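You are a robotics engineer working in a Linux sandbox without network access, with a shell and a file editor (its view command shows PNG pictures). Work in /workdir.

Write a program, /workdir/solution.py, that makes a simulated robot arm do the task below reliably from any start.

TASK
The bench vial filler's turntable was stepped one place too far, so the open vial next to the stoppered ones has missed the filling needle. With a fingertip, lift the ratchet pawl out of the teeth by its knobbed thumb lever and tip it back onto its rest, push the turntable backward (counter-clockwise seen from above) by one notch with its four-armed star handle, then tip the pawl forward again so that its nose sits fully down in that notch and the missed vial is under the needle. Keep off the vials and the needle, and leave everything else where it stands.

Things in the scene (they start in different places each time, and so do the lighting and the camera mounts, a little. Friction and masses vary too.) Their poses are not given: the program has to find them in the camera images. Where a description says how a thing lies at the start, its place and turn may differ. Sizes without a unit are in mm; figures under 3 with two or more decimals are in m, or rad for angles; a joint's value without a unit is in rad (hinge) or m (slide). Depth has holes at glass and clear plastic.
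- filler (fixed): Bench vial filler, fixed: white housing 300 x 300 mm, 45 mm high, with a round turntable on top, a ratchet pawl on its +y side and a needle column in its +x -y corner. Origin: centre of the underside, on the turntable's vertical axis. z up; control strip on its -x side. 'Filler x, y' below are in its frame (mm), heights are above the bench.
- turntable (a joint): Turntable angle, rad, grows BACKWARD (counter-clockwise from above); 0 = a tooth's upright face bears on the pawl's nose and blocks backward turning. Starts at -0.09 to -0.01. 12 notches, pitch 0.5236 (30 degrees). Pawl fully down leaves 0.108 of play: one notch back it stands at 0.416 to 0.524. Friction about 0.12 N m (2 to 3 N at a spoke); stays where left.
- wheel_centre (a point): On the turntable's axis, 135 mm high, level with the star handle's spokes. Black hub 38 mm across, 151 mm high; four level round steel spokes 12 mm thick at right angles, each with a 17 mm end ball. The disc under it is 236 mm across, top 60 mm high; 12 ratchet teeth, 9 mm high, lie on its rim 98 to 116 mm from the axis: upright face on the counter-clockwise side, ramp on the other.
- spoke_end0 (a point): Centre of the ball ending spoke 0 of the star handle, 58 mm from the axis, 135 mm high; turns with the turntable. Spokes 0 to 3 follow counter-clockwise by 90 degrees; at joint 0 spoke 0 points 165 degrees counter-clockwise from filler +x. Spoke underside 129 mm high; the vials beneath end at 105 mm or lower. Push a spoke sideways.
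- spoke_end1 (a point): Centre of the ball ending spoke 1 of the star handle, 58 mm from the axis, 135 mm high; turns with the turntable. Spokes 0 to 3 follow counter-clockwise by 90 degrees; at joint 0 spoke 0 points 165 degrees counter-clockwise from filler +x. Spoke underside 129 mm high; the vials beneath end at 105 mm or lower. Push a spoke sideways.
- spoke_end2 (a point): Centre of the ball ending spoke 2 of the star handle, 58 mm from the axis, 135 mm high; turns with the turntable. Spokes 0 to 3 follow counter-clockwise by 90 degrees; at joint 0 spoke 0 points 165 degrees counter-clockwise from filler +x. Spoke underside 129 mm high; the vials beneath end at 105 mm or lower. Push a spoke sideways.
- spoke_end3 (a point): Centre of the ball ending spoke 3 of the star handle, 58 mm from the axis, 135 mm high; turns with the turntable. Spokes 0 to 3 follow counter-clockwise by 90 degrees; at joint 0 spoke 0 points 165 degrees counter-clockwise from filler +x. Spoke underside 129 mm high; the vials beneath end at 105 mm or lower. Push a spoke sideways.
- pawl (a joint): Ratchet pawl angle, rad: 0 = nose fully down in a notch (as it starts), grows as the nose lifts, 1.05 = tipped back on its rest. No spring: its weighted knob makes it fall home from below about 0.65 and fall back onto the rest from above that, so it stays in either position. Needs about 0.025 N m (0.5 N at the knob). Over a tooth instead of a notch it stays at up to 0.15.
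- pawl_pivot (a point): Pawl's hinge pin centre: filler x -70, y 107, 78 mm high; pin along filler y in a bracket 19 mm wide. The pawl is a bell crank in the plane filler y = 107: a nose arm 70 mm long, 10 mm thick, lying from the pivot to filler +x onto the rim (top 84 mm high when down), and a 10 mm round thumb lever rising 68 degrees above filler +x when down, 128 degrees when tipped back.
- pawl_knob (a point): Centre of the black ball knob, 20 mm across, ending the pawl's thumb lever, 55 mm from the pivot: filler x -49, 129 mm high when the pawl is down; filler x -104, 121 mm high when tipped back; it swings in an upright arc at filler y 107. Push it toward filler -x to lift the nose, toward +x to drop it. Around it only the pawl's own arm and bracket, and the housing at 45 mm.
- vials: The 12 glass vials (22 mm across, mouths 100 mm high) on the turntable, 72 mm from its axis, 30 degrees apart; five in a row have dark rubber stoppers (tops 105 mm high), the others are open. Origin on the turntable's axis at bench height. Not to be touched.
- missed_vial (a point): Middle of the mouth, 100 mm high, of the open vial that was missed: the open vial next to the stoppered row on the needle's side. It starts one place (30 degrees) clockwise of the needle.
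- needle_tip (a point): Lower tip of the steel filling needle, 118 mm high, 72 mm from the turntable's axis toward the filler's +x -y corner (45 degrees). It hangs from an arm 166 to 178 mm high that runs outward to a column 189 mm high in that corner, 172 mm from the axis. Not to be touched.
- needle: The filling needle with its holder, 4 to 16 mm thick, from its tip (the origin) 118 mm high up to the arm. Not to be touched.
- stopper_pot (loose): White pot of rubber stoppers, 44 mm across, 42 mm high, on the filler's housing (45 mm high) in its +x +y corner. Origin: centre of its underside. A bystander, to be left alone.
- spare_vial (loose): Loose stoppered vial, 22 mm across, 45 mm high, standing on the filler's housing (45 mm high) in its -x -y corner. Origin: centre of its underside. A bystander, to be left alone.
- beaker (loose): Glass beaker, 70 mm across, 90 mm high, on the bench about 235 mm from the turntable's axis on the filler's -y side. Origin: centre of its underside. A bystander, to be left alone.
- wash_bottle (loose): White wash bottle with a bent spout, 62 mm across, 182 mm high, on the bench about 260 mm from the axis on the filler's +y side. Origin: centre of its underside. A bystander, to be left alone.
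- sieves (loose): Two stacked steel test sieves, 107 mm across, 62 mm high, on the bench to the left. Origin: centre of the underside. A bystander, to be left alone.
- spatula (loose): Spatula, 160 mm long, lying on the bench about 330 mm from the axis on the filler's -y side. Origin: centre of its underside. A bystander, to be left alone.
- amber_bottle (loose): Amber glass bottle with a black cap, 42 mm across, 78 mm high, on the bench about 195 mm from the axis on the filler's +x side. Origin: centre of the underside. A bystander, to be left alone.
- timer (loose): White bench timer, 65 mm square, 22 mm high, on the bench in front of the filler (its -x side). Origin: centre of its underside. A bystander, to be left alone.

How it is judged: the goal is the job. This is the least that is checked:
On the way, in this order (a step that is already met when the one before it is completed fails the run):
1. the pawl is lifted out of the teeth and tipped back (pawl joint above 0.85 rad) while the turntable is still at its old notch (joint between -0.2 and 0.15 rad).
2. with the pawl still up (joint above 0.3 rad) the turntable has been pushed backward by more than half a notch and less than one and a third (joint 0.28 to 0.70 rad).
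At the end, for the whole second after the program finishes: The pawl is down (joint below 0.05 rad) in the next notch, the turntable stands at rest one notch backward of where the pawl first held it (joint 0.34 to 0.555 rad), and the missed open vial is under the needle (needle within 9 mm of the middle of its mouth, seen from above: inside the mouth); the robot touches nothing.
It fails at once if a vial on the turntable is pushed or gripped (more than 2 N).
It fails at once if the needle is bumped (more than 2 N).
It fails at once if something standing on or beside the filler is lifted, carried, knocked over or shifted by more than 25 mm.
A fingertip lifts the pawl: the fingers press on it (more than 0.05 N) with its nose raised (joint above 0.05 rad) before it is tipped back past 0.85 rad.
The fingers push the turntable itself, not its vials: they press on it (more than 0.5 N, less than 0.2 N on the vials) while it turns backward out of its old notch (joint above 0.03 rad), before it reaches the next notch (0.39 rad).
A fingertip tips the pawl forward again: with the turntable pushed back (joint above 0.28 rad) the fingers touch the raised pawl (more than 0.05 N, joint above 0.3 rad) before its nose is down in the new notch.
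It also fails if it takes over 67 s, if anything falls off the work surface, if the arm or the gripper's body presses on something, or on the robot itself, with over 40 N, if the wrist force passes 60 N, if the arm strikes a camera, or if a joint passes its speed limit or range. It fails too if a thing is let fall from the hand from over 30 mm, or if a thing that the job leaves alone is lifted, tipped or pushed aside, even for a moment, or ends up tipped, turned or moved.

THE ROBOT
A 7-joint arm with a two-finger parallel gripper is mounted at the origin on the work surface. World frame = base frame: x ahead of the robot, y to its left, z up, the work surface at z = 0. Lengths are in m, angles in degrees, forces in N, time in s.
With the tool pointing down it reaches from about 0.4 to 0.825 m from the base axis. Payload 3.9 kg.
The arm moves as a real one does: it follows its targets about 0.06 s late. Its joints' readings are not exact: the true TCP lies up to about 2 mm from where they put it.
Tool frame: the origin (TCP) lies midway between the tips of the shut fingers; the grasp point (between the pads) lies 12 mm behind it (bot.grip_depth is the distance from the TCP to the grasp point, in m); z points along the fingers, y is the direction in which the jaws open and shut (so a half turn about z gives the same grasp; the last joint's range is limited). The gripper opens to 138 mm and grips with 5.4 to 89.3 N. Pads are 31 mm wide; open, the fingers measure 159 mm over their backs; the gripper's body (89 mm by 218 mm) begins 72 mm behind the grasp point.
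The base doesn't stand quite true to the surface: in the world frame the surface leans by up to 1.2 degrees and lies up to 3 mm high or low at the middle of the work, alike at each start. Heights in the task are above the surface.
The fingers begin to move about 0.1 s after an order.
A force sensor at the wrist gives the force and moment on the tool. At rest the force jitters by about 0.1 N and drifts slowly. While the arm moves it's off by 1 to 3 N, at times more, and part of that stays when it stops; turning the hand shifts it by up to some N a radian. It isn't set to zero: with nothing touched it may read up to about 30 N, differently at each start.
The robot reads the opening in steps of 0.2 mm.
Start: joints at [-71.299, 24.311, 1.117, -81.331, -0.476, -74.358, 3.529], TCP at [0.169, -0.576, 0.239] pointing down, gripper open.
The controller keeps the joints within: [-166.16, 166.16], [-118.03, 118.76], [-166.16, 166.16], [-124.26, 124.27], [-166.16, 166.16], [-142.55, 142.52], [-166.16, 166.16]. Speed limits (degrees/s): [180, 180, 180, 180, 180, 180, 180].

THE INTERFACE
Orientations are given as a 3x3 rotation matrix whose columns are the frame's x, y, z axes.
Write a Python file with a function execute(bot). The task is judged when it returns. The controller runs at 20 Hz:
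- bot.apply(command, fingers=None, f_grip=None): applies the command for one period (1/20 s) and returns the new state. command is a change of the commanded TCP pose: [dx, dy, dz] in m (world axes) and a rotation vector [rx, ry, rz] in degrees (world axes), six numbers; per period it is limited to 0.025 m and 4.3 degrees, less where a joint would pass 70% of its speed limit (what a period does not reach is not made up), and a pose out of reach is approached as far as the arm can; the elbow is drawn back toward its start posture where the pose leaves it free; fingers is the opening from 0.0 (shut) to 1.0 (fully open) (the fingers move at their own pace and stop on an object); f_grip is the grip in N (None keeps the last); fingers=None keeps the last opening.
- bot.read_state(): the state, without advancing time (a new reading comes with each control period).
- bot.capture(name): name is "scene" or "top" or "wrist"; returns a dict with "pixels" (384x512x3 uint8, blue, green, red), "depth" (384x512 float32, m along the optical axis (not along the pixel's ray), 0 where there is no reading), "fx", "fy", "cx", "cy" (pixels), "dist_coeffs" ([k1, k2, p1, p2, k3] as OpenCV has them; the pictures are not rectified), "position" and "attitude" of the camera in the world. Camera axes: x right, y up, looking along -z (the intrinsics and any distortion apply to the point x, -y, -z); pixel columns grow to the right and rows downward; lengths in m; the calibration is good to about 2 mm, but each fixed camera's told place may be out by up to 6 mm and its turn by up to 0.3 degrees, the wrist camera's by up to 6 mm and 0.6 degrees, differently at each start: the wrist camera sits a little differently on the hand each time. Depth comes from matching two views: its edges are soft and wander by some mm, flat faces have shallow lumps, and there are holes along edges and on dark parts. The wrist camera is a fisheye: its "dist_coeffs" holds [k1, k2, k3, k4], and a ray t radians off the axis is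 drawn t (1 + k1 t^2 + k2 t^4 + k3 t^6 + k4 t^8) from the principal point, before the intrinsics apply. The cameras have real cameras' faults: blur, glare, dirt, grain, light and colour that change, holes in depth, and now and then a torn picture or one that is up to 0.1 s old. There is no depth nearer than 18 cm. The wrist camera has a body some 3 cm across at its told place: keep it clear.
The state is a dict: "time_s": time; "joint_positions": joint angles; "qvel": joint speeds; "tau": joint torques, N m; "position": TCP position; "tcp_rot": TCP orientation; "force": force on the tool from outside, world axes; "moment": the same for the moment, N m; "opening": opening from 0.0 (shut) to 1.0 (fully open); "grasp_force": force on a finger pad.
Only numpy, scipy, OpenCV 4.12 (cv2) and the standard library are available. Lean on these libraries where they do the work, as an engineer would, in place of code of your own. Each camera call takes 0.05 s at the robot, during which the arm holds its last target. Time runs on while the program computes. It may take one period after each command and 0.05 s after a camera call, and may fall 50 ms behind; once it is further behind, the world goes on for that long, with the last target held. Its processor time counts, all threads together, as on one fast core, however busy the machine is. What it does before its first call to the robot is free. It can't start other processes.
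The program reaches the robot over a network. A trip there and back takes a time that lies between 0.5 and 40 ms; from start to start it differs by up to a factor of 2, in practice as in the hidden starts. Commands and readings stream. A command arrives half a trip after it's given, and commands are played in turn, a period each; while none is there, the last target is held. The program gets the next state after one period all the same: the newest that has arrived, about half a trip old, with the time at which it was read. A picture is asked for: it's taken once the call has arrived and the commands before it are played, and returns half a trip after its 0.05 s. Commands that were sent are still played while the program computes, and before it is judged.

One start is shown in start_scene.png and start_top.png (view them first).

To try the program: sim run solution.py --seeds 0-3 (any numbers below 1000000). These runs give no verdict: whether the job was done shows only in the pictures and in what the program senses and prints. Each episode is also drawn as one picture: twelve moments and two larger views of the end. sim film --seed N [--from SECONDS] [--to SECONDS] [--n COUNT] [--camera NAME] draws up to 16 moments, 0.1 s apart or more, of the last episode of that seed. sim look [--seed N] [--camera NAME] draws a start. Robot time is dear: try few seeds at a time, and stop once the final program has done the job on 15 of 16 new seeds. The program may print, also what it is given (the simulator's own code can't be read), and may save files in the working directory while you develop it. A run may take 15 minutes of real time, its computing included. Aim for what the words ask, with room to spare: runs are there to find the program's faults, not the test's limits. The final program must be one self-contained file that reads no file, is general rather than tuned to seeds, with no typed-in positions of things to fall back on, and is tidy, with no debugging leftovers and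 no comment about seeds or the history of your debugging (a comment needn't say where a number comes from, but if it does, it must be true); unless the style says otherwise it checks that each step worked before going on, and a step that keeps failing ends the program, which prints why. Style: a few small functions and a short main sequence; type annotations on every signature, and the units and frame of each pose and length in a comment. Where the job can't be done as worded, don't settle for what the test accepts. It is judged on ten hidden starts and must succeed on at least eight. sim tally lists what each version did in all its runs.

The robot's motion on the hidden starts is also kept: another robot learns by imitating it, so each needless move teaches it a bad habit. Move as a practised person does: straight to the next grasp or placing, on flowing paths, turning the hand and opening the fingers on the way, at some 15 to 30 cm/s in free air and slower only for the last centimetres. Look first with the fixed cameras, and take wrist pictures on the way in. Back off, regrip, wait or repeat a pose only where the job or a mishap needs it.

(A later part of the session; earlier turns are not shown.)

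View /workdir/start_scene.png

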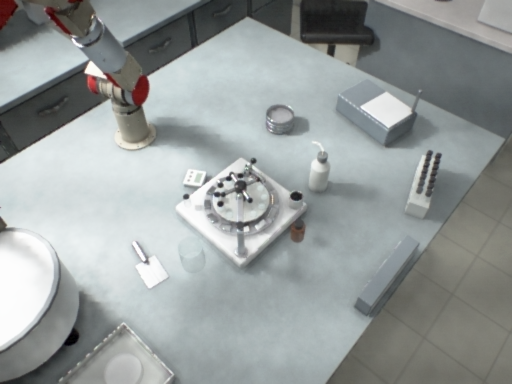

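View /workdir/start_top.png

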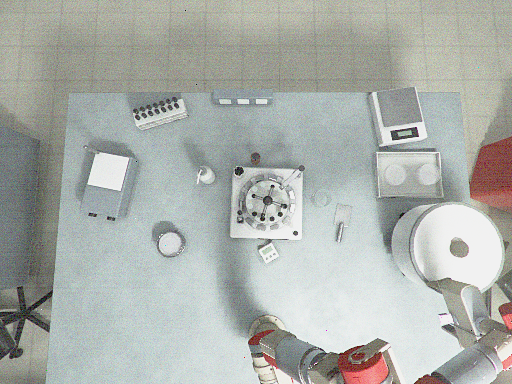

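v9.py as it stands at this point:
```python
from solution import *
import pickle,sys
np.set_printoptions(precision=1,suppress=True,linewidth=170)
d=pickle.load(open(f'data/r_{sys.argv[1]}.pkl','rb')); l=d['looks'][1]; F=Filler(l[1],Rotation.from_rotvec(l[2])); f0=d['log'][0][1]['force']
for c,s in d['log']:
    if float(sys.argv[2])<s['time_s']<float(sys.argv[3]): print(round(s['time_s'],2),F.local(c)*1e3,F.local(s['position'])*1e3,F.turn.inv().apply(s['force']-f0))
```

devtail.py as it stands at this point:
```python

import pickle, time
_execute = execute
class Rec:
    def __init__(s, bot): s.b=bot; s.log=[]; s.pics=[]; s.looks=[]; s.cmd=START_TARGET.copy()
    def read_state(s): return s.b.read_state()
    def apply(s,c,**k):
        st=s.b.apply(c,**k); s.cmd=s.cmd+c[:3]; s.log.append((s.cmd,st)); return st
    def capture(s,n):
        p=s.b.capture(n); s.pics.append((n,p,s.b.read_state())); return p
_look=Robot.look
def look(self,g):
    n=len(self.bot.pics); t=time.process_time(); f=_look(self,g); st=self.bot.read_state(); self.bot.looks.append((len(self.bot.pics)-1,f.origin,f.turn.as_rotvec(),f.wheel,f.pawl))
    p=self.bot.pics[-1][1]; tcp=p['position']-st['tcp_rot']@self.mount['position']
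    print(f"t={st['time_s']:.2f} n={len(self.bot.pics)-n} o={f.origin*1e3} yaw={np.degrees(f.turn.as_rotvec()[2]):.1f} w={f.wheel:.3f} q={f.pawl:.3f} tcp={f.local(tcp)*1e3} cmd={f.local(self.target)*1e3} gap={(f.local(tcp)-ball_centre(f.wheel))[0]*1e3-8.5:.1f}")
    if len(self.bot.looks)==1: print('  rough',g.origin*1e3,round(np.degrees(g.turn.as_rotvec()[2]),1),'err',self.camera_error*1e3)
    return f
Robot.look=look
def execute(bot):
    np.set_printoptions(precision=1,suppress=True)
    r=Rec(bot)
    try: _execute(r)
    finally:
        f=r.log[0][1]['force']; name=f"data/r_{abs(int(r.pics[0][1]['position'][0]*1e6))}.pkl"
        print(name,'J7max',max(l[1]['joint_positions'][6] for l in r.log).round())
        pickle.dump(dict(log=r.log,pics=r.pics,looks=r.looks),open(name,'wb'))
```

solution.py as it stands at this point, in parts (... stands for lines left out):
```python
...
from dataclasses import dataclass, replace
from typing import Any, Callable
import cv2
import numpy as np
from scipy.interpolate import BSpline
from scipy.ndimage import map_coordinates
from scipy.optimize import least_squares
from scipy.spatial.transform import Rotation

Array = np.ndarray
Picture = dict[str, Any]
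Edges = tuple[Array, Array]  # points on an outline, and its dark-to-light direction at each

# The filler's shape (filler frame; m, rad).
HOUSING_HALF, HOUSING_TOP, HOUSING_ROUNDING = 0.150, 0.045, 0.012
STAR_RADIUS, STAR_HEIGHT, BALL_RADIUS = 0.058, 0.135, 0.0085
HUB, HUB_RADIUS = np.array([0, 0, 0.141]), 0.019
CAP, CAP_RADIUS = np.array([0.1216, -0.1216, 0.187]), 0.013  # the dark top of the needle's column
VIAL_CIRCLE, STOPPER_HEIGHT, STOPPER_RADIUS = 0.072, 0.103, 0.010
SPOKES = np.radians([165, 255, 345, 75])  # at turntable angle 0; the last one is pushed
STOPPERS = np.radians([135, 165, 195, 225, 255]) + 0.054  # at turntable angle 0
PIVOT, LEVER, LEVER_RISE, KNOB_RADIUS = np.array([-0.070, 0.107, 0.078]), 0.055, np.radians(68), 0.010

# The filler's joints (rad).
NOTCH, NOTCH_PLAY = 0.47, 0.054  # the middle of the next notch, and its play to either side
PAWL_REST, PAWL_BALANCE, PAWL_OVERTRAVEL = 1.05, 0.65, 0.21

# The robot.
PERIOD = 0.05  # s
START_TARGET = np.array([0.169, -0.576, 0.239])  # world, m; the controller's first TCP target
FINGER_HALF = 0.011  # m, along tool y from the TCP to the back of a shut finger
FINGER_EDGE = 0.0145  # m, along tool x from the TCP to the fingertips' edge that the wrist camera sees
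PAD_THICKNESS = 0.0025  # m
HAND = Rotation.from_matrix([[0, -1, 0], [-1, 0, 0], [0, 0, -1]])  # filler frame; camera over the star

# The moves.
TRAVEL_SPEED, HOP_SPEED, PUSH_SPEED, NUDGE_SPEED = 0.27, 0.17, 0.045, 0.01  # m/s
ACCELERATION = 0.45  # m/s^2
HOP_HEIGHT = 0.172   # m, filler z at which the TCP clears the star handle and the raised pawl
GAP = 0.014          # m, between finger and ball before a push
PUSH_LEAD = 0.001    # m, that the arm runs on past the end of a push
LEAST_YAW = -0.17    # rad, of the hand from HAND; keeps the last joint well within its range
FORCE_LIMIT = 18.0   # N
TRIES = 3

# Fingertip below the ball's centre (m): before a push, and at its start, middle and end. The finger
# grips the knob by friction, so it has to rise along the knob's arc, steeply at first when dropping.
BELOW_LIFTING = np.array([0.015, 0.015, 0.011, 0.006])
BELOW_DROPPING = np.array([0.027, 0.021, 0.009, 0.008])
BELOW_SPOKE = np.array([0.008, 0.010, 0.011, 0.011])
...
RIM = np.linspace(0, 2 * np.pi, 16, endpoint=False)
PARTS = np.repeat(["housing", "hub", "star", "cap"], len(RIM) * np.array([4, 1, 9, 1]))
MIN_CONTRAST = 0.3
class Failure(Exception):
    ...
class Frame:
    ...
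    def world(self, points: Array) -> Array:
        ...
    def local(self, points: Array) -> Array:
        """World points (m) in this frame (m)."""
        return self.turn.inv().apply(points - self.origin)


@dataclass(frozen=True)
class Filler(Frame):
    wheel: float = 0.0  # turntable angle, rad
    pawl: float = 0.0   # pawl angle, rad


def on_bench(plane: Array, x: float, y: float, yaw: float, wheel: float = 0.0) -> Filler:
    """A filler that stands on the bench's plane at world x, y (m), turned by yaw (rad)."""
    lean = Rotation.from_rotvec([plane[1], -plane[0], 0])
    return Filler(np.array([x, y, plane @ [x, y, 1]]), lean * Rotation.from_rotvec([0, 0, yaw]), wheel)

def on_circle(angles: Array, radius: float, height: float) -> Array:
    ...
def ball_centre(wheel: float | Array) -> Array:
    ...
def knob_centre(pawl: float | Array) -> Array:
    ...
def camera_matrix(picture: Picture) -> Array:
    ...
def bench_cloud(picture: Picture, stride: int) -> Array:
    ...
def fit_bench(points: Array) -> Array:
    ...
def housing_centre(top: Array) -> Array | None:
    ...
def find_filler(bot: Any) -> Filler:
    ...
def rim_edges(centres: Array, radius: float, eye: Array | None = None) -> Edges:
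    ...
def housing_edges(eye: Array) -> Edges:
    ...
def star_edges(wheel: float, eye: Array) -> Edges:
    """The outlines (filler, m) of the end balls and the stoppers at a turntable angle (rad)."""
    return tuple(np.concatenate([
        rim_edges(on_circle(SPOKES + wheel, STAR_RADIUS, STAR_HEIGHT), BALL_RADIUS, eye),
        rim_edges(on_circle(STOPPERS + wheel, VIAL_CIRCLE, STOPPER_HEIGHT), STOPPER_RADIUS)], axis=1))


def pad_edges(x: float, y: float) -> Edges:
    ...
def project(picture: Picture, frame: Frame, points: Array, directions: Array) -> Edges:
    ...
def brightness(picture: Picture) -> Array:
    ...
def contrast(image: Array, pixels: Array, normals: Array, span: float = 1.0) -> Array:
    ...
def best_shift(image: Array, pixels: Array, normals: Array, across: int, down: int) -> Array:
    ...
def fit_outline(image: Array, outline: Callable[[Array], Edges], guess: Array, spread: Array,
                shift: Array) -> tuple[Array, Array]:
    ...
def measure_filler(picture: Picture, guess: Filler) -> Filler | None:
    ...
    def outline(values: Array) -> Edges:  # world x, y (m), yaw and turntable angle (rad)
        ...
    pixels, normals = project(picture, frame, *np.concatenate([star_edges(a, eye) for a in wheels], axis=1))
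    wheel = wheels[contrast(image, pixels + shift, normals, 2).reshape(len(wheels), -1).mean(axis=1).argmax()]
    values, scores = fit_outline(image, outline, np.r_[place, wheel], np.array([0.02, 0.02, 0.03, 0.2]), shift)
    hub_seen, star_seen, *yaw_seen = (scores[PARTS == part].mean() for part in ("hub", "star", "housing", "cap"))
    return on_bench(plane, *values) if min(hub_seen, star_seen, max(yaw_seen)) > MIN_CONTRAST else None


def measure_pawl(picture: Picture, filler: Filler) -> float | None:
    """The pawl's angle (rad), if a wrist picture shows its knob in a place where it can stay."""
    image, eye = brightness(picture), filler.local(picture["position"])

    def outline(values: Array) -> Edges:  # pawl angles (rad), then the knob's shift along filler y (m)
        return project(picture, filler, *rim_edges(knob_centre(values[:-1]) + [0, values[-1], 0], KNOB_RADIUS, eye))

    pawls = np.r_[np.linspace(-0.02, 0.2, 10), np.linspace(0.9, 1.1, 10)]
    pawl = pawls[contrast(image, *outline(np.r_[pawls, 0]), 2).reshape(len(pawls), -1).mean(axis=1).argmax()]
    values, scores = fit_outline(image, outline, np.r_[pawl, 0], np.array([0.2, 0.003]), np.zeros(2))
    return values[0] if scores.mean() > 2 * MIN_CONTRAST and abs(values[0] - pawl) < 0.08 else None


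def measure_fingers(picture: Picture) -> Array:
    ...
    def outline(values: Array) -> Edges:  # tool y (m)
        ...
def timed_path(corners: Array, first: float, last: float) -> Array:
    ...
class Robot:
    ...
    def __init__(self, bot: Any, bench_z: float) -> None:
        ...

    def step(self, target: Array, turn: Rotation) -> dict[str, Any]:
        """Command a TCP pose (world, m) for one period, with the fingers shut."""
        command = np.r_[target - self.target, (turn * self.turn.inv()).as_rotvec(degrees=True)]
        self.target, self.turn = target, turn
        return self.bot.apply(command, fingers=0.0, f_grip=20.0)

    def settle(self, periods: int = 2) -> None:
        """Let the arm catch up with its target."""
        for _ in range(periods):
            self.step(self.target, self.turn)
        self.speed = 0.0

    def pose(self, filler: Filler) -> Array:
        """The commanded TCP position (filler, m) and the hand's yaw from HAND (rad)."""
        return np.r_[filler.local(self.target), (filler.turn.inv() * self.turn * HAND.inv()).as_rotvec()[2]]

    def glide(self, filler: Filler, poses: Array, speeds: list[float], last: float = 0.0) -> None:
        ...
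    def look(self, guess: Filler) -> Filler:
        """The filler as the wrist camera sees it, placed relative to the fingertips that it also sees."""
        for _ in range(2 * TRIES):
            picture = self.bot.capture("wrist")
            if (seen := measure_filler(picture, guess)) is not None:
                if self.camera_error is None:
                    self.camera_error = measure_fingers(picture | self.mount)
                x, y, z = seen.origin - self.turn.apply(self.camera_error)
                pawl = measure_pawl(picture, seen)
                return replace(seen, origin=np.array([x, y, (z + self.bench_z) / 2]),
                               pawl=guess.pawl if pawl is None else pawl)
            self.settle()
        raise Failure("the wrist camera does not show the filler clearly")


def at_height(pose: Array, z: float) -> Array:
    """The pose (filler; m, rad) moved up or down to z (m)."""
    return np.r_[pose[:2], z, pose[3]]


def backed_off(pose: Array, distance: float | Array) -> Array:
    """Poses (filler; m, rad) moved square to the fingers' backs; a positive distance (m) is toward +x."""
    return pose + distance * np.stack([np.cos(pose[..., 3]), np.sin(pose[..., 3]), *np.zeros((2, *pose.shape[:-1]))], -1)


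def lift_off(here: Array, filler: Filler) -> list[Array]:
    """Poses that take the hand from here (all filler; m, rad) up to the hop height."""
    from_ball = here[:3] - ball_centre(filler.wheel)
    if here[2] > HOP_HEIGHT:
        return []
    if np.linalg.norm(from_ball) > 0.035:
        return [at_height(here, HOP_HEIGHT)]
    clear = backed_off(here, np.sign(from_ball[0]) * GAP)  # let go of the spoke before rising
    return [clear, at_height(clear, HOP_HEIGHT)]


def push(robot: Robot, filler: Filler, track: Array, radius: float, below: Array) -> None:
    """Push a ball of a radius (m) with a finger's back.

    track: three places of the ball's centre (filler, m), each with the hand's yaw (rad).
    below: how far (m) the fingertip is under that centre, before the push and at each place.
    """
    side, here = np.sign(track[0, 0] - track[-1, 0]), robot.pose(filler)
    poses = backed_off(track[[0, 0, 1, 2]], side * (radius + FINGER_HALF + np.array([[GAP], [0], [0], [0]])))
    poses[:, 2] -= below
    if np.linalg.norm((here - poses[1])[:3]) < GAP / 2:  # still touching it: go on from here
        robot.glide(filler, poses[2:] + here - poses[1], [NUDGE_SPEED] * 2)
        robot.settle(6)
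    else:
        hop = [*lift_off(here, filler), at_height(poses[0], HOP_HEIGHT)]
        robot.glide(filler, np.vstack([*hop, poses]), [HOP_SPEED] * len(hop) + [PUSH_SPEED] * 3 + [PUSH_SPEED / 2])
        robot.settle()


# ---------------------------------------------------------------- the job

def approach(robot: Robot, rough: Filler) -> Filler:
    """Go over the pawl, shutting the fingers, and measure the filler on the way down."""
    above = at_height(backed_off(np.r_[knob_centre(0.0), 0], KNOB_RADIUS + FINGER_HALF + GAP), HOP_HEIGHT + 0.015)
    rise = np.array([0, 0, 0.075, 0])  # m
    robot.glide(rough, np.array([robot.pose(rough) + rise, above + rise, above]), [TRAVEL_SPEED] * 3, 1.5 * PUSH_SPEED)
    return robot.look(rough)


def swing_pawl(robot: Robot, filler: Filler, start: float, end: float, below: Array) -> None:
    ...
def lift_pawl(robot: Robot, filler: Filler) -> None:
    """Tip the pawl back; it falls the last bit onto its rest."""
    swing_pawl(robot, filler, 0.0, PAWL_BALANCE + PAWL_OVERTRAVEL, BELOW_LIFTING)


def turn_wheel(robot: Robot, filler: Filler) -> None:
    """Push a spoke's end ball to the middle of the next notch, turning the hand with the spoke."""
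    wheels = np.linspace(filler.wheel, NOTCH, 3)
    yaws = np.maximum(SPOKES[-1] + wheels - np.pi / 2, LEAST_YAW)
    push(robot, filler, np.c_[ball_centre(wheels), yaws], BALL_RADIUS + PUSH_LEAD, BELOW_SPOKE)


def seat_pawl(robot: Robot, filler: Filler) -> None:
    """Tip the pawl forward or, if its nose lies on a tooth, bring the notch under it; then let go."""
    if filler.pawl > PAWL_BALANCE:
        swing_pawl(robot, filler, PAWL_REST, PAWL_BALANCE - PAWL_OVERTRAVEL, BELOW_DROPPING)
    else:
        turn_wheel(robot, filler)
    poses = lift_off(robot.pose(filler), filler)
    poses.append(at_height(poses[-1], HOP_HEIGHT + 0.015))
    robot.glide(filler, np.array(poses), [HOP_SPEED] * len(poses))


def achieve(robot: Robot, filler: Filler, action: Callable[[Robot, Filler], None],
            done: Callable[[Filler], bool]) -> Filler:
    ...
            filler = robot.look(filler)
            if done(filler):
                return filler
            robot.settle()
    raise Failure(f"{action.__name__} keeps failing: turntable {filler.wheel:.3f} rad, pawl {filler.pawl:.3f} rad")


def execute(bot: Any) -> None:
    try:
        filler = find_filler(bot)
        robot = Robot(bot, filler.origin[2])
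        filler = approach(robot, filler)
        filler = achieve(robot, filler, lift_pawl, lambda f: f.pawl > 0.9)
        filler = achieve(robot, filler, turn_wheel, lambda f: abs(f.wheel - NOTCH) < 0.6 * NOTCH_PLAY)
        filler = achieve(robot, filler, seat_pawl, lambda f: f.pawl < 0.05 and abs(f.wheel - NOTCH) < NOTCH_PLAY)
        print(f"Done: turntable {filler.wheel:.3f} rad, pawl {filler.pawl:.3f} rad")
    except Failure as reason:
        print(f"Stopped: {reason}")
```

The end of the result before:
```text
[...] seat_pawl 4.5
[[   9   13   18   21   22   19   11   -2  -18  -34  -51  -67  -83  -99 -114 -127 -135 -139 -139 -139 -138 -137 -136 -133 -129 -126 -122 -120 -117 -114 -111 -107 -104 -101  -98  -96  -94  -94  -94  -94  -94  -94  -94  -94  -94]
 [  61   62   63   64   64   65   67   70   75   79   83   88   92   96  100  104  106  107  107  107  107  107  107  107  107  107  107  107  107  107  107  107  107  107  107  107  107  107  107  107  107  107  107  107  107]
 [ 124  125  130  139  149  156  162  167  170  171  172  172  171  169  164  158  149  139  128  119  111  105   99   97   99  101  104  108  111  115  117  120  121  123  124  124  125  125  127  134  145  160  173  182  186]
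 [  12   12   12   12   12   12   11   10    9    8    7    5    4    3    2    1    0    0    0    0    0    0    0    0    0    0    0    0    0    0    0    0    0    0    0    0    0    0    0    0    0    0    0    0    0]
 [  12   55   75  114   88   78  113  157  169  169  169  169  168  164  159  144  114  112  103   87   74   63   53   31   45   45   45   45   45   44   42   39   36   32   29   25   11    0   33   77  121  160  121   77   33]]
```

```bash
cd /workdir; mv data/r_* data/old/; cat >> devtail.py <<'E'
        t=np.array([l[1]['time_s'] for l in r.log]); F=np.array([l[1]['force'] for l in r.log]); T=[r.pics[l[0]][2]['time_s'] for l in r.looks]
        fr=Filler(r.looks[0][1],Rotation.from_rotvec(r.looks[0][2])); Z=fr.local(np.array([l[1]['position'] for l in r.log]))[:,2]
        print('seg maxF,minz',[(round(float(np.linalg.norm(F[m]-F[m][0],axis=1).max()),1),int(Z[m].min()*1e3)) for a,b in zip(T,T[1:]) if (m:=(t>a)&(t<=b)).any()])
E
sed -i 's/gap={(f.local(tcp)-ball_centre(f.wheel))\[0\]\*1e3-8.5:.1f}/gap={(f.local(tcp)-ball_centre(f.wheel))@[.978,.208,0]*1e3-8.5:.1f}/' devtail.py; cat solution.py devtail.py > dev.py; sim run dev.py --seeds 4-7
```

```text
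seed 4: ran (15.32 s)
  peaks (forces smoothed over 0.04 s; joint_speed as a share of its limit): {'wrist_N': 5.95, 'joint_speed': 0.25}
  printed:
    t=4.02 n=1 o=[666.9 -33.5  -3.6] yaw=-24.7 w=-0.043 q=0.007 tcp=[-18.8 104.4 197.1] cmd=[-19.5 100.7 189.8] gap=-33.7
      rough [657.5 -37.5  -0.3] -25.2 err [ 3.5 -0.2  0. ]
    t=6.48 n=1 o=[666.2 -33.4  -3.5] yaw=-24.8 w=-0.046 q=1.040 tcp=[-74.6 107.  120.4] cmd=[-73.6 107.2 120.7] gap=-87.9
    t=9.45 n=1 o=[665.2 -33.6  -3.5] yaw=-24.7 w=0.456 q=1.040 tcp=[  8.6  60.3 122.8] cmd=[  8.9  61.6 124. ] gap=11.5
    t=14.02 n=1 o=[666.7 -33.3  -3.4] yaw=-24.8 w=0.451 q=-0.003 tcp=[-95.5 106.1 185.6] cmd=[-95.2 106.  187. ] gap=-81.0
    Done: turntable 0.451 rad, pawl -0.003 rad
    data/r_436601.pkl J7max 130.0
    seg maxF,minz [(2.8, 107), (6.1, 118), (4.6, 94)]
seed 5: ran (15.49 s)
  peaks (forces smoothed over 0.04 s; joint_speed as a share of its limit): {'wrist_N': 6.38, 'joint_speed': 0.24}
  printed:
    t=4.10 n=1 o=[658.9  17.4  -1.9] yaw=-16.4 w=-0.081 q=0.004 tcp=[-13.5 105.5 194.6] cmd=[-14.4 102.5 187.8] gap=-30.2
      rough [657.5  12.5  -0.8] -16.2 err [5.  1.3 0. ]
    t=6.57 n=1 o=[658.2  16.9  -2. ] yaw=-16.4 w=-0.087 q=1.037 tcp=[-74.4 107.8 120.7] cmd=[-73.7 107.7 121. ] gap=-89.6
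    t=9.62 n=1 o=[658.4  17.   -1.8] yaw=-16.6 w=0.478 q=1.037 tcp=[  6.7  59.7 122.8] cmd=[  7.7  60.8 123.8] gap=10.9
    t=14.19 n=1 o=[658.3  16.9  -1.8] yaw=-16.4 w=0.473 q=-0.001 tcp=[-93.7 107.7 183.1] cmd=[-93.5 107.5 187.1] gap=-77.6
    Done: turntable 0.473 rad, pawl -0.001 rad
    data/r_445444.pkl J7max 126.0
    seg maxF,minz [(2.2, 107), (7.4, 118), (3.8, 94)]
seed 6: ran (15.08 s)
  peaks (forces smoothed over 0.04 s; joint_speed as a share of its limit): {'wrist_N': 6.8, 'joint_speed': 0.23}
  printed:
    t=3.82 n=1 o=[650.6 -77.1   1.7] yaw=-6.5 w=-0.007 q=0.005 tcp=[-14.2 111.1 196. ] cmd=[-15.4 107.8 185.7] gap=-25.9
      rough [647.5 -77.5   1.1] -7.2 err [-1.5  2.   0. ]
    t=6.28 n=1 o=[650.1 -77.4   1.8] yaw=-6.5 w=-0.015 q=1.054 tcp=[-75.  107.3 120.4] cmd=[-73.6 107.4 120.7] gap=-86.6
    t=9.21 n=1 o=[649.9 -77.6   1.7] yaw=-6.4 w=0.452 q=1.054 tcp=[  7.4  63.4 122.6] cmd=[  8.2  61.2 124.1] gap=10.8
    t=13.78 n=1 o=[650.5 -77.1   1.9] yaw=-6.3 w=0.448 q=-0.007 tcp=[-94.4 106.8 182.4] cmd=[-94.3 106.5 186.9] gap=-79.9
    Done: turntable 0.448 rad, pawl -0.007 rad
    data/r_472620.pkl J7max 108.0
    seg maxF,minz [(3.0, 108), (7.5, 119), (3.8, 94)]
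seed 7: ran (15.61 s)
  peaks (forces smoothed over 0.04 s; joint_speed as a share of its limit): {'wrist_N': 6.11, 'joint_speed': 0.24}
  printed:
    t=4.25 n=1 o=[652.6  67.8   1.9] yaw=-10.2 w=-0.059 q=-0.003 tcp=[-19.6 110.  199.4] cmd=[-17.5 107.7 187.1] gap=-34.1
      rough [647.5  67.5   3. ] -11.2 err [-1.5 -1.5  0. ]
    t=6.72 n=1 o=[652.3  67.2   1.8] yaw=-10.2 w=-0.062 q=1.053 tcp=[-75.1 107.4 120.8] cmd=[-74.1 107.4 121.1] gap=-89.1
    t=9.73 n=1 o=[652.2  66.5   1.9] yaw=-10.2 w=0.467 q=1.053 tcp=[  6.8  61.5 122.6] cmd=[  8.   61.6 123.9] gap=10.7
    t=14.30 n=1 o=[652.6  67.9   1.9] yaw=-10.2 w=0.466 q=0.006 tcp=[-94.4 105.9 185.6] cmd=[-94.  105.7 187.1] gap=-79.1
    Done: turntable 0.466 rad, pawl 0.006 rad
    data/r_432255.pkl J7max 125.0
    seg maxF,minz [(2.4, 108), (6.4, 118), (3.8, 94)]
seed 4 drawn, picture: /workdir/pics/film_18_4.png
seed 5 drawn, picture: /workdir/pics/film_18_5.png
seed 6 drawn, picture: /workdir/pics/film_18_6.png
seed 7 drawn, picture: /workdir/pics/film_18_7.png
4 run
```

```bash
cd /workdir; python3 v9.py 472620 7.9 9.6; sim film --seed 7 --from 4.5 --to 15.5 --n 16 --camera wrist
```

View /workdir/pics/film_18_7.png

```text
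7.93 [ 47.   50.5 129.5] [ 50.8  48.4 135.1] [ 1.1 -1.2 -0.2]
7.98 [ 45.6  50.7 127.4] [ 48.4  50.3 131.7] [ 0.8 -1.7 -0.2]
8.03 [ 43.7  51.  126.2] [ 46.5  52.5 128.7] [ 1.1 -1.6 -0.1]
8.08 [ 41.5  51.4 125.8] [ 44.6  54.9 125.6] [ 1.2 -1.4  0.2]
8.13 [ 39.4  51.8 125.5] [ 42.5  57.2 122.1] [ 1.1  1.4 -0.3]
8.18 [ 37.2  52.4 125.3] [ 39.4  56.7 119.4] [ 1.  -0.1 -1.3]
8.23 [ 35.   52.9 125. ] [ 36.4  55.5 118.9] [ 1.  -0.8 -0.8]
8.28 [ 32.9  53.6 124.8] [ 35.2  54.9 119.5] [ 3.4 -0.7 -2. ]
8.33 [ 30.8  54.3 124.6] [ 34.7  54.9 120.4] [ 6.2 -1.1 -3.9]
8.38 [ 28.7  55.  124.5] [ 33.1  55.7 120.8] [ 6.7 -0.3 -4.5]
8.43 [ 26.6  55.7 124.3] [ 30.   56.8 121.2] [ 4.7  0.4 -2.7]
8.48 [ 24.5  56.4 124.2] [ 26.9  58.  121.6] [ 2.6 -1.  -1.2]
8.53 [ 22.5  57.  124.2] [ 24.5  58.9 121.8] [ 1.8  0.2 -1. ]
8.58 [ 20.6  57.6 124.1] [ 22.8  59.6 121.9] [ 3.1  0.1 -1.6]
8.63 [ 18.7  58.1 124.1] [ 21.3  60.2 121.9] [ 3.8 -0.3 -2.3]
8.68 [ 17.   58.6 124.1] [ 19.5  60.7 121.9] [ 3.6  0.2 -1.7]
8.73 [ 15.3  59.1 124. ] [ 17.5  61.3 121.9] [ 3.2  0.3 -1.5]
8.78 [ 13.8  59.5 124. ] [ 15.7  61.8 121.9] [ 2.9  0.4 -1.5]
8.83 [ 12.4  59.9 124. ] [ 14.   62.2 121.9] [ 2.9  0.3 -1.7]
8.88 [ 11.   60.2 124. ] [ 12.6  62.5 122. ] [ 2.5  0.3 -2. ]
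8.93 [  9.8  60.5 124. ] [ 11.3  62.8 122. ] [ 2.7  0.3 -2.2]
8.98 [  8.6  60.8 124. ] [ 10.  63. 122.] [ 2.7  0.4 -1.8]
9.03 [  8.1  61.  124. ] [  8.7  63.2 122. ] [ 2.5  0.2 -2. ]
9.08 [  8.1  61.  124. ] [  7.7  63.3 122.1] [ 2.   0.4 -1.5]
9.13 [  8.1  61.  124. ] [  7.3  63.3 122.4] [ 0.8  0.1 -0.9]
9.26 [  8.6  61.1 124. ] [  7.3  63.1 122.8] [ 0.7 -0.  -0.6]
9.31 [ 10.2  61.4 124.2] [  7.3  63.1 122.8] [ 0.8 -0.1  0. ]
9.36 [ 12.9  62.  124.9] [  7.2  63.1 122.9] [ 1.6 -0.4 -2.4]
9.41 [ 15.7  62.6 126.7] [  7.5  63.  124.5] [ 0.6 -0.  -1.4]
9.46 [ 18.1  63.1 129.5] [  8.6  62.6 127.8] [-2.8 -0.6  0.8]
9.51 [ 20.   63.5 133.7] [ 13.1  62.7 130.7] [ 0.2 -0.6 -0.4]
9.56 [ 21.2  63.8 139.2] [ 17.9  63.3 134.3] [ 0.9 -0.4 -0.8]
picture: /workdir/pics/part_0_7.png
```

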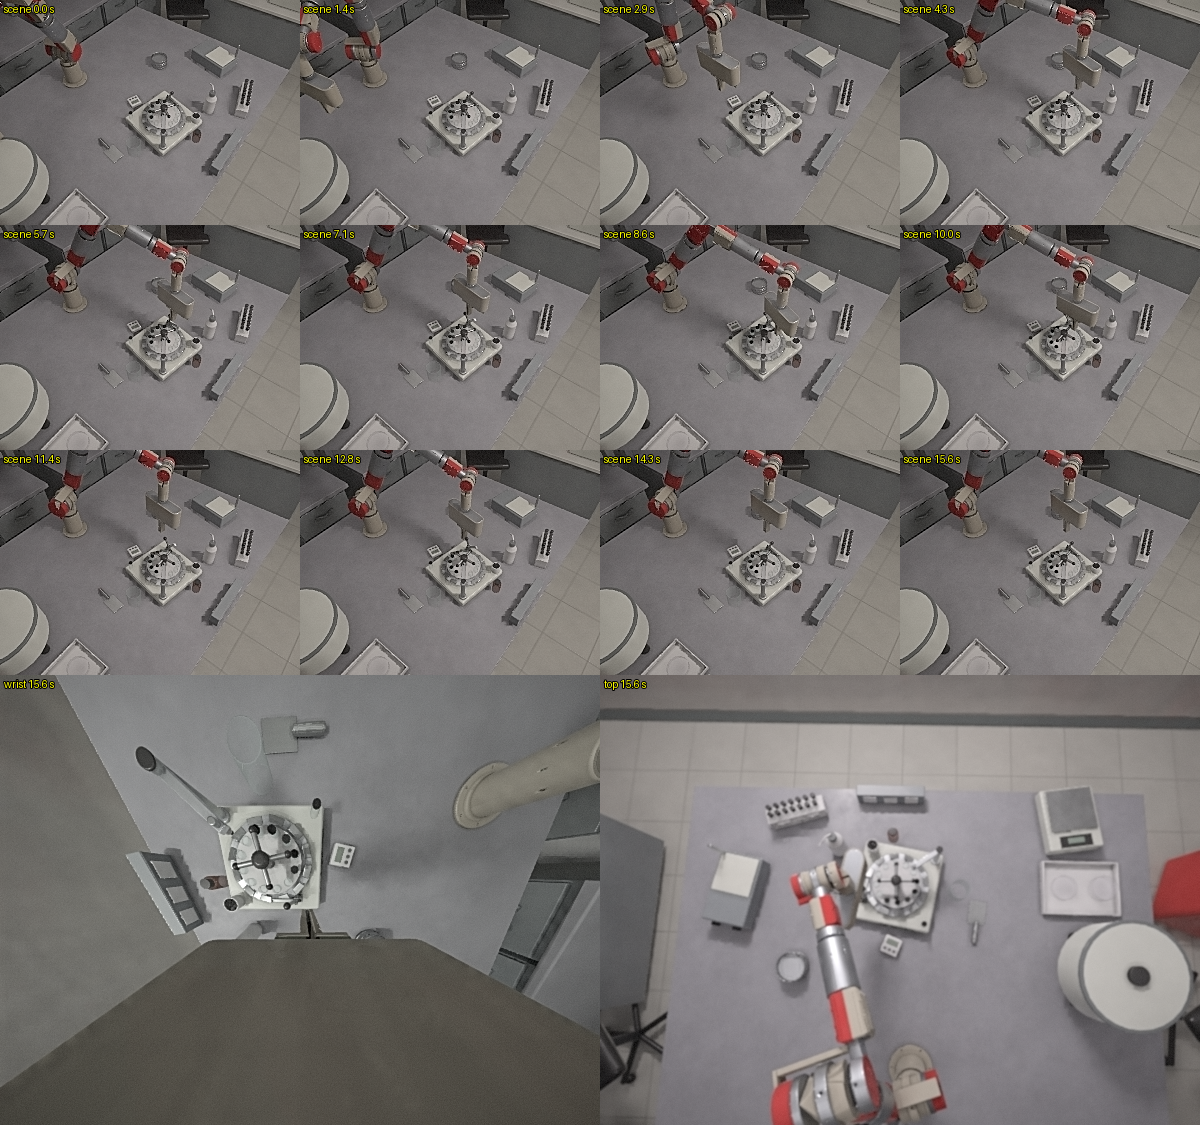

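View /workdir/pics/part_0_7.png

```bash
cd /workdir; python3 - <<'E'
s=open('solution.py').read()
def rep(a,b):
    global s
    assert s.count(a)==1,a
    s=s.replace(a,b)
a=s.index('def backed_off'); b=s.index('def lift_off')
s=s[:a]+'''def backed_off(pose: Array, distance: float) -> Array:
    """The pose (filler; m, rad) moved square to the fingers' backs; a positive distance (m) is toward +x."""
    return pose + distance * np.array([np.cos(pose[3]), np.sin(pose[3]), 0, 0])


'''+s[b:]
rep('''    poses = backed_off(track[[0, 0, 1, 2]], side * (radius + FINGER_HALF + np.array([[GAP], [0], [0], [0]])))
''','''    touching = [backed_off(place, side * (radius + FINGER_HALF)) for place in track]
    poses = np.array([backed_off(touching[0], side * GAP), *touching])
''')
rep('''def push(robot''','''def withdraw(robot: Robot, filler: Filler) -> None:
    """Take the hand up to where it touches nothing and its camera sees the whole pawl."""
    if poses := lift_off(robot.pose(filler), filler):
        poses.append(at_height(poses[-1], LOOK_HEIGHT))
        robot.glide(filler, np.array(poses), [HOP_SPEED] * len(poses))


def push(robot''')
rep('''    poses = lift_off(robot.pose(filler), filler)
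    poses.append(at_height(poses[-1], HOP_HEIGHT + 0.015))
    robot.glide(filler, np.array(poses), [HOP_SPEED] * len(poses))
''','''    withdraw(robot, filler)
''')
rep("GAP), HOP_HEIGHT + 0.015)","GAP), LOOK_HEIGHT)")
rep("GAP = 0.014 ","LOOK_HEIGHT = 0.187  # m, filler z of the TCP for the first and the last wrist picture\nGAP = 0.014 ")
rep("PUSH_LEAD = 0.001    # m, that the arm runs on past the end of a push","PUSH_LEAD = 0.0006   # m, by which a spoke's push stops short, as the arm runs on a little")
rep('''def measure_pawl(picture: Picture, filler: Filler) -> float | None:
    """The pawl's angle (rad), if a wrist picture shows its knob in a place where it can stay."""''','''def measure_pawl(picture: Picture, filler: Filler) -> float:
    """The pawl's angle (rad); NaN unless the wrist picture shows its knob in a place where it can stay."""''')
rep("scores.mean() > 2 * MIN_CONTRAST and abs(values[0] - pawl) < 0.08 else None","scores.mean() > 1.7 * MIN_CONTRAST and abs(values[0] - pawl) < 0.08 else np.nan")
rep('''                pawl = measure_pawl(picture, seen)
                return replace(seen, origin=np.array([x, y, (z + self.bench_z) / 2]),
                               pawl=guess.pawl if pawl is None else pawl)
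''','''                origin = np.array([x, y, (z + self.bench_z) / 2])
                return replace(seen, origin=origin, pawl=measure_pawl(picture, seen))
''')
rep('''    """Tip the pawl back; it falls the last bit onto its rest."""
    swing_pawl(robot, filler, 0.0, PAWL_BALANCE + PAWL_OVERTRAVEL, BELOW_LIFTING)
''','''    """Tip the pawl back so that it falls onto its rest; if its knob does not show, rise for a better view."""
    if np.isnan(filler.pawl):
        withdraw(robot, filler)
    else:
        swing_pawl(robot, filler, 0.0, PAWL_BALANCE + PAWL_OVERTRAVEL, BELOW_LIFTING)
''')
rep('''    if filler.pawl > PAWL_BALANCE:
        swing_pawl(robot, filler, PAWL_REST, PAWL_BALANCE - PAWL_OVERTRAVEL, BELOW_DROPPING)
    else:
        turn_wheel(robot, filler)
''','''    if filler.pawl < PAWL_BALANCE:
        turn_wheel(robot, filler)
    else:
        swing_pawl(robot, filler, PAWL_REST, PAWL_BALANCE - PAWL_OVERTRAVEL, BELOW_DROPPING)
''')
rep('''        filler = achieve(robot, filler, lift_pawl, lambda f: f.pawl > 0.9)
''','''        filler = achieve(robot, replace(filler, pawl=0.0), lift_pawl, lambda f: f.pawl > 0.9)
''')
rep('''        filler = achieve(robot, filler, seat_pawl, lambda f: f.pawl < 0.05 and abs(f.wheel - NOTCH) < NOTCH_PLAY)
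''','''        filler = achieve(robot, replace(filler, pawl=PAWL_REST), seat_pawl,
                         lambda f: f.pawl < 0.04 and abs(f.wheel - NOTCH) < NOTCH_PLAY)
''')
rep("# pawl angle, rad\n","# pawl angle, rad; NaN if it does not show\n")
open('solution.py','w').write(s)
E
cat > fault.py <<'E'

_tw=turn_wheel; _mp=measure_pawl; _ach=achieve; cnt={'tw':0,'mp':0}
def mode(robot): return {436601:0,445444:1,472620:2}[abs(int(robot.bot.pics[0][1]['position'][0]*1e6))]
def turn_wheel(robot,f):
    global NOTCH
    cnt['tw']+=1
    if cnt['tw']==1: NOTCH=[.40,.56,.57][mode(robot)]
    _tw(robot,f); NOTCH=.47
def measure_pawl(p,f):
    cnt['mp']+=1
    return np.nan if cnt.get('m')==0 and cnt['mp'] in (2,3) else _mp(p,f)
def achieve(robot,f,a,done):
    cnt['m']=mode(robot)
    return _ach(robot,f,a,(lambda f:True) if a is turn_wheel and cnt['m']==2 else done)
E
cat solution.py devtail.py fault.py > dev3.py; sim run dev3.py --seeds 4-6
```

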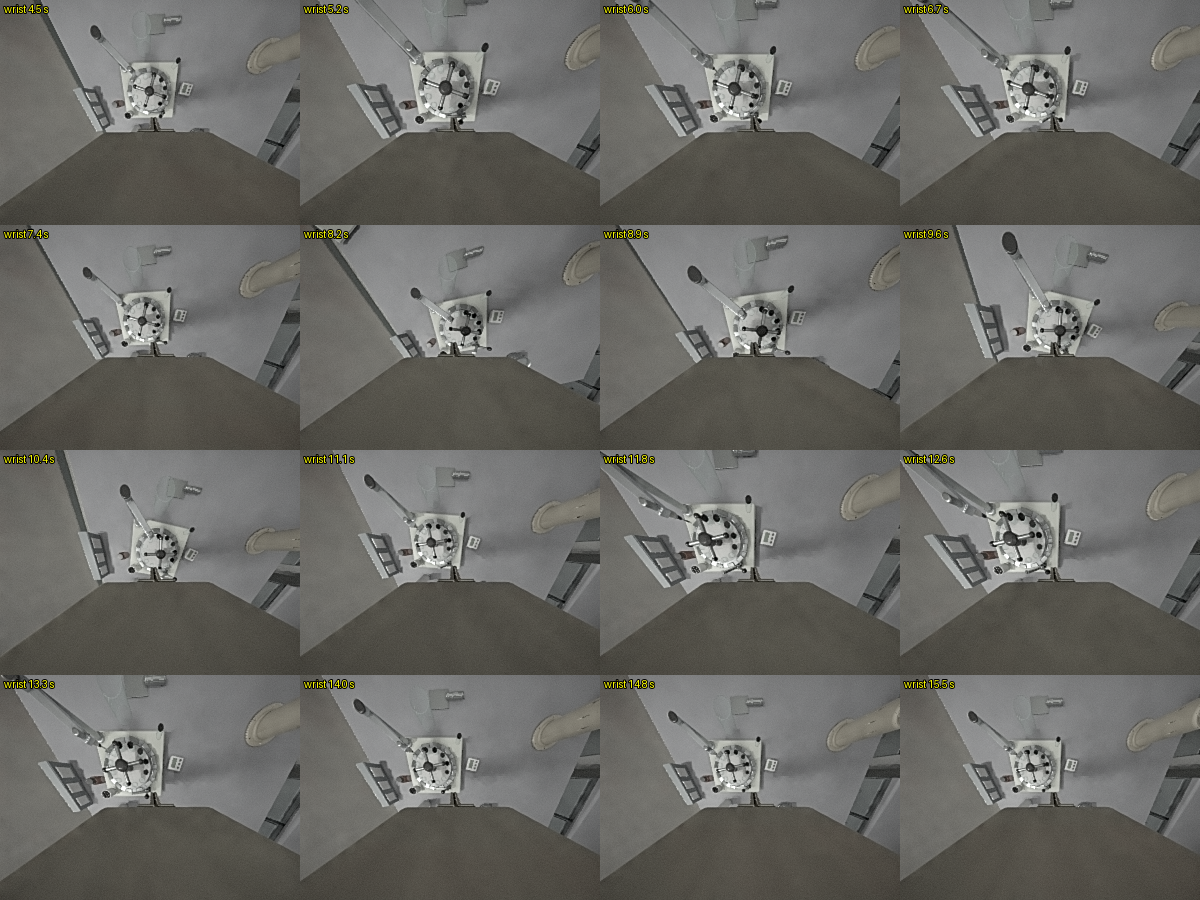

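```text
seed 4: ran (17.4 s)
  peaks (forces smoothed over 0.04 s; joint_speed as a share of its limit): {'wrist_N': 5.53, 'joint_speed': 0.25}
  printed:
    t=4.02 n=1 o=[666.9 -33.5  -3.6] yaw=-24.7 w=-0.043 q=0.007 tcp=[-18.8 104.4 197.1] cmd=[-19.5 100.7 189.8] gap=-33.7
      rough [657.5 -37.5  -0.3] -25.2 err [ 3.5 -0.2  0. ]
    t=6.48 n=1 o=[666.2 -33.4  -3.5] yaw=-24.8 w=-0.046 q=nan tcp=[-74.6 107.  120.4] cmd=[-73.6 107.2 120.7] gap=-87.9
    t=6.65 n=1 o=[666.3 -33.5  -3.5] yaw=-24.9 w=-0.045 q=nan tcp=[-74.6 106.6 120.5] cmd=[-73.8 107.1 120.8] gap=-87.9
    t=7.62 n=1 o=[666.7 -33.4  -3.5] yaw=-24.8 w=-0.045 q=1.057 tcp=[-74.5 106.9 186.2] cmd=[-74.1 106.8 187.1] gap=-87.7
    t=10.33 n=1 o=[665.4 -33.8  -3.5] yaw=-24.8 w=0.387 q=nan tcp=[ 12.7  59.4 123.1] cmd=[ 13.   61.2 123.9] gap=11.4
    t=10.51 n=1 o=[665.3 -33.8  -3.5] yaw=-24.8 w=0.388 q=nan tcp=[ 12.8  59.6 123.2] cmd=[ 13.   61.3 124. ] gap=11.5
    t=11.53 n=1 o=[665.1 -33.6  -3.5] yaw=-24.8 w=0.465 q=nan tcp=[  7.7  62.  123. ] cmd=[  8.2  62.1 122.9] gap=11.5
    t=16.09 n=1 o=[666.7 -33.2  -3.4] yaw=-24.7 w=0.458 q=-0.009 tcp=[-95.1 106.3 184.2] cmd=[-94.9 106.2 187. ] gap=-80.2
    Done: turntable 0.458 rad, pawl -0.009 rad
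    data/r_436601.pkl J7max 130.0
    seg maxF,minz [(2.8, 107), (0.3, 120), (2.4, 120), (6.4, 118), (0.5, 123), (2.2, 123), (5.9, 94)]
seed 5: ran (14.8 s)
  peaks (forces smoothed over 0.04 s; joint_speed as a share of its limit): {'wrist_N': 6.54, 'joint_speed': 0.24}
  printed:
    t=4.10 n=1 o=[658.9  17.4  -1.9] yaw=-16.4 w=-0.081 q=0.004 tcp=[-13.5 105.5 194.6] cmd=[-14.4 102.5 187.8] gap=-30.2
      rough [657.5  12.5  -0.8] -16.2 err [5.  1.3 0. ]
    t=6.57 n=1 o=[658.2  16.9  -2. ] yaw=-16.4 w=-0.087 q=1.037 tcp=[-74.4 107.8 120.7] cmd=[-73.7 107.7 121. ] gap=-89.6
    t=9.78 n=1 o=[658.2  16.8  -2. ] yaw=-16.5 w=0.570 q=nan tcp=[  1.2  60.3 122.7] cmd=[  2.1  61.4 124. ] gap=10.9
    t=9.94 n=1 o=[658.3  17.   -1.9] yaw=-16.6 w=0.570 q=nan tcp=[  0.9  60.8 123. ] cmd=[  2.   61.2 123.9] gap=10.8
    t=12.20 n=1 o=[658.1  16.5  -1.9] yaw=-16.4 w=0.526 q=nan tcp=[-34.   51.8 122.3] cmd=[-31.5  53.2 123.9] gap=-27.8
    t=12.37 n=1 o=[658.1  16.5  -1.9] yaw=-16.3 w=0.522 q=nan tcp=[-33.8  52.  122.5] cmd=[-31.4  53.2 124. ] gap=-27.8
    t=13.23 n=1 o=[658.2  16.5  -1.9] yaw=-16.4 w=0.424 q=nan tcp=[-28.4  55.  122.9] cmd=[-29.   54.9 123. ] gap=-27.6
    t=13.39 n=1 o=[658.3  16.5  -1.9] yaw=-16.4 w=0.424 q=nan tcp=[-28.4  55.  122.9] cmd=[-29.   54.9 123. ] gap=-27.6
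    Stopped: turn_wheel keeps failing: turntable 0.424 rad, pawl nan rad
    data/r_445444.pkl J7max 124.0
    seg maxF,minz [(2.2, 107), (7.6, 118), (0.2, 122), (4.3, 122), (0.7, 122), (2.4, 122), (0.4, 122)]
seed 6: ran (22.43 s)
  peaks (forces smoothed over 0.04 s; joint_speed as a share of its limit): {'wrist_N': 6.65, 'joint_speed': 0.25}
  printed:
    t=3.82 n=1 o=[650.6 -77.1   1.7] yaw=-6.5 w=-0.007 q=0.005 tcp=[-14.2 111.1 196. ] cmd=[-15.4 107.8 185.7] gap=-25.9
      rough [647.5 -77.5   1.1] -7.2 err [-1.5  2.   0. ]
    t=6.28 n=1 o=[650.1 -77.4   1.8] yaw=-6.5 w=-0.015 q=1.054 tcp=[-75.  107.3 120.4] cmd=[-73.6 107.4 120.7] gap=-86.6
    t=9.41 n=1 o=[649.9 -77.3   1.7] yaw=-6.5 w=0.553 q=nan tcp=[  0.9  63.8 122.3] cmd=[  1.5  61.5 124. ] gap=10.3
    t=13.93 n=1 o=[650.4 -77.1   1.9] yaw=-6.4 w=0.549 q=0.122 tcp=[-94.4 106.6 185.7] cmd=[-94.2 106.4 187.2] gap=-74.2
    t=14.09 n=1 o=[650.4 -77.    1.9] yaw=-6.4 w=0.550 q=0.120 tcp=[-94.8 106.6 186.2] cmd=[-94.3 106.5 187.1] gap=-74.4
    t=16.77 n=1 o=[650.3 -77.2   1.8] yaw=-6.4 w=0.530 q=nan tcp=[-46.3  53.  182.2] cmd=[-45.2  49.8 187.1] gap=-39.4
    t=16.93 n=1 o=[650.2 -77.1   1.9] yaw=-6.5 w=0.530 q=nan tcp=[-46.3  49.7 186.1] cmd=[-45.3  49.8 187. ] gap=-40.1
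    t=20.85 n=1 o=[650.7 -77.1   1.9] yaw=-6.4 w=0.526 q=0.117 tcp=[-94.5 106.9 185.7] cmd=[-94.2 106.8 187.1] gap=-75.6
    t=21.02 n=1 o=[650.6 -77.1   1.9] yaw=-6.4 w=0.526 q=0.115 tcp=[-94.7 107.  186.3] cmd=[-94.2 106.9 187.1] gap=-75.7
    Stopped: seat_pawl keeps failing: turntable 0.526 rad, pawl 0.115 rad
    data/r_472620.pkl J7max 108.0
    seg maxF,minz [(3.0, 108), (7.3, 119), (3.9, 94), (0.5, 186), (5.7, 122), (0.6, 186), (2.8, 95), (0.2, 186)]
seed 4 drawn, picture: /workdir/pics/film_21_4.png
seed 5 drawn, picture: /workdir/pics/film_21_5.png
seed 6 drawn, picture: /workdir/pics/film_21_6.png
3 run
```

```bash
cd /workdir; python3 - <<'E'
s=open('solution.py').read()
def rep(a,b):
    global s
    assert s.count(a)==1,a
    s=s.replace(a,b)
rep("np.array([0.169, -0.576, 0.239])","np.array([0.1685, -0.576, 0.2385])")
rep("PUSH_LEAD = 0.0006   # m, by which a spoke's push stops short, as the arm runs on a little\n","")
rep("BALL_RADIUS + PUSH_LEAD","BALL_RADIUS")
rep("TRIES = 3","TRIES = 4")
rep('''    def settle(self, periods: int = 2) -> None:
        """Let the arm catch up with its target."""
        for _ in range(periods):
            self.step(self.target, self.turn)
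        self.speed = 0.0
''','''    def settle(self, heading: Array | None = None) -> None:
        """Let the arm catch up with its target: longer, if it sticks short of it along heading (world)."""
        self.step(self.target, self.turn)
        for _ in range(30):
            behind = self.target - self.step(self.target, self.turn)["position"]
            if heading is None or behind @ heading < 0.0007:
                break
        self.speed = 0.0
''')
rep('''        robot.glide(filler, poses[2:] + here - poses[1], [NUDGE_SPEED] * 2)
        robot.settle(6)
''','''        reached = np.r_[filler.local(robot.bot.read_state()["position"]), here[3]]
        robot.glide(filler, poses[2:] + reached - poses[1], [NUDGE_SPEED] * 2)
''')
rep('''[PUSH_SPEED / 2])
        robot.settle()
''','''[PUSH_SPEED / 2])
    robot.settle(robot.turn.apply([0, side, 0]))
''')
rep("poses.append(at_height(poses[-1], LOOK_HEIGHT))","poses.append(np.array([poses[-1][0], PIVOT[1], LOOK_HEIGHT, 0]))")
a=s.index('def achieve'); b=s.index('def execute'); ach=s[a:b]; s=s[:a]+s[b:]
rep("def approach(",ach+'''def in_notch(filler: Filler) -> bool:
    """Whether the turntable stands well inside the play of the next notch."""
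    return abs(filler.wheel - NOTCH) < 0.6 * NOTCH_PLAY


def approach(''')
rep('''        turn_wheel(robot, filler)
    else''','''        filler = achieve(robot, filler, turn_wheel, in_notch)
    else''')
rep("lambda f: abs(f.wheel - NOTCH) < 0.6 * NOTCH_PLAY)","in_notch)")
open('solution.py','w').write(s)
E
cat solution.py devtail.py fault.py > dev3.py; sim run dev3.py --seeds 4-6
```

```text
seed 4: ran (17.2 s, 0.05 s of it while the program computed)
  peaks (forces smoothed over 0.04 s; joint_speed as a share of its limit): {'wrist_N': 5.81, 'joint_speed': 0.25}
  printed:
    t=4.02 n=1 o=[666.9 -33.6  -3.6] yaw=-24.7 w=-0.044 q=0.002 tcp=[-18.2 104.6 197.7] cmd=[-19.4 100.8 189.8] gap=-33.1
      rough [657.5 -37.5  -0.3] -25.2 err [ 3.5 -0.2  0. ]
    t=6.48 n=1 o=[666.3 -33.5  -3.5] yaw=-24.9 w=-0.044 q=nan tcp=[-74.5 106.9 120.9] cmd=[-74.  106.9 120.7] gap=-87.7
    t=6.65 n=1 o=[666.3 -33.4  -3.5] yaw=-24.8 w=-0.044 q=nan tcp=[-74.2 106.7 120.9] cmd=[-73.9 106.9 120.7] gap=-87.5
    t=7.62 n=1 o=[666.8 -33.2  -3.4] yaw=-24.8 w=-0.045 q=1.050 tcp=[-74.2 107.1 186.6] cmd=[-74.2 106.7 186.9] gap=-87.4
    t=10.28 n=1 o=[665.5 -33.7  -3.4] yaw=-24.8 w=0.395 q=nan tcp=[ 12.1  60.4 123.5] cmd=[ 12.2  61.2 124. ] gap=11.5
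    t=10.46 n=1 o=[665.5 -33.7  -3.5] yaw=-24.8 w=0.395 q=nan tcp=[ 12.   60.4 123.8] cmd=[ 12.2  61.1 124.1] gap=11.4
    t=11.28 n=1 o=[665.1 -33.5  -3.5] yaw=-24.8 w=0.469 q=nan tcp=[  7.5  62.  123.2] cmd=[  8.   61.3 122.6] gap=11.6
    t=15.84 n=1 o=[666.8 -33.4  -3.4] yaw=-24.8 w=0.460 q=0.002 tcp=[-95.2 106.3 186.2] cmd=[-95.4 106.  187.1] gap=-80.2
    Done: turntable 0.460 rad, pawl 0.002 rad
    data/r_436601.pkl J7max 130.0
    seg maxF,minz [(2.8, 108), (0.3, 121), (2.5, 121), (6.4, 119), (0.5, 123), (3.4, 123), (4.0, 95)]
seed 5: ran (18.37 s, 0.05 s of it while the program computed)
  peaks (forces smoothed over 0.04 s; joint_speed as a share of its limit): {'wrist_N': 6.6, 'joint_speed': 0.24}
  printed:
    t=4.10 n=1 o=[658.9  17.4  -1.9] yaw=-16.6 w=-0.078 q=0.010 tcp=[-13.4 105.5 195.1] cmd=[-14.7 102.4 187.8] gap=-30.0
      rough [657.5  12.5  -0.8] -16.2 err [5.  1.5 0. ]
    t=6.57 n=1 o=[658.3  17.   -1.9] yaw=-16.5 w=-0.085 q=1.044 tcp=[-73.7 107.9 121.2] cmd=[-73.5 107.7 121. ] gap=-88.8
    t=9.78 n=1 o=[658.4  17.   -1.9] yaw=-16.6 w=0.572 q=nan tcp=[  0.8  60.5 123.1] cmd=[  1.4  61.2 123.9] gap=10.7
    t=9.94 n=1 o=[658.4  16.9  -1.9] yaw=-16.6 w=0.571 q=nan tcp=[  0.7  61.1 123.5] cmd=[  1.4  61.2 124. ] gap=10.7
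    t=12.75 n=1 o=[658.4  16.5  -1.9] yaw=-16.5 w=0.490 q=nan tcp=[-31.9  52.9 123.5] cmd=[-31.1  53.2 124. ] gap=-27.6
    t=17.02 n=1 o=[658.3  16.7  -1.9] yaw=-16.2 w=0.459 q=-0.010 tcp=[-93.1 107.6 183. ] cmd=[-93.5 107.2 187. ] gap=-77.9
    Done: turntable 0.459 rad, pawl -0.010 rad
    data/r_445444.pkl J7max 125.0
    seg maxF,minz [(2.2, 108), (7.7, 119), (0.2, 123), (5.6, 122), (5.3, 94)]
seed 6: ran (18.89 s)
  peaks (forces smoothed over 0.04 s; joint_speed as a share of its limit): {'wrist_N': 6.82, 'joint_speed': 0.25}
  printed:
    t=3.82 n=1 o=[650.8 -77.2   1.6] yaw=-6.4 w=-0.009 q=0.010 tcp=[-13.6 111.3 196.5] cmd=[-15.3 107.9 185.7] gap=-25.4
      rough [647.5 -77.5   1.1] -7.2 err [-1.5  2.   0. ]
    t=6.28 n=1 o=[650.  -77.4   1.8] yaw=-6.5 w=-0.015 q=1.050 tcp=[-74.5 107.2 120.9] cmd=[-73.5 107.2 120.7] gap=-86.2
    t=9.36 n=1 o=[650.  -77.4   1.7] yaw=-6.5 w=0.556 q=nan tcp=[  0.6  63.7 122.8] cmd=[  0.9  61.4 124. ] gap=10.3
    t=13.88 n=1 o=[650.6 -77.1   1.9] yaw=-6.4 w=0.553 q=0.128 tcp=[-94.1 106.7 186. ] cmd=[-94.4 106.5 187. ] gap=-73.6
    t=14.04 n=1 o=[650.6 -77.1   1.9] yaw=-6.4 w=0.553 q=0.122 tcp=[-94.3 106.6 186.7] cmd=[-94.3 106.4 187.1] gap=-73.8
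    t=16.37 n=1 o=[649.9 -77.4   1.8] yaw=-6.4 w=0.467 q=nan tcp=[-30.7  52.8 123.8] cmd=[-30.5  53.1 124. ] gap=-27.8
    t=17.58 n=1 o=[650.6 -77.3   1.7] yaw=-6.5 w=0.451 q=0.001 tcp=[-44.9 108.6 187.3] cmd=[-44.8 106.7 187.2] gap=-31.0
    Done: turntable 0.451 rad, pawl 0.001 rad
    data/r_472620.pkl J7max 108.0
    seg maxF,minz [(3.0, 109), (7.3, 119), (4.1, 95), (0.2, 186), (5.8, 122), (5.8, 123)]
seed 4 drawn, picture: /workdir/pics/film_24_4.png
seed 5 drawn, picture: /workdir/pics/film_24_5.png
seed 6 drawn, picture: /workdir/pics/film_24_6.png
3 run
```

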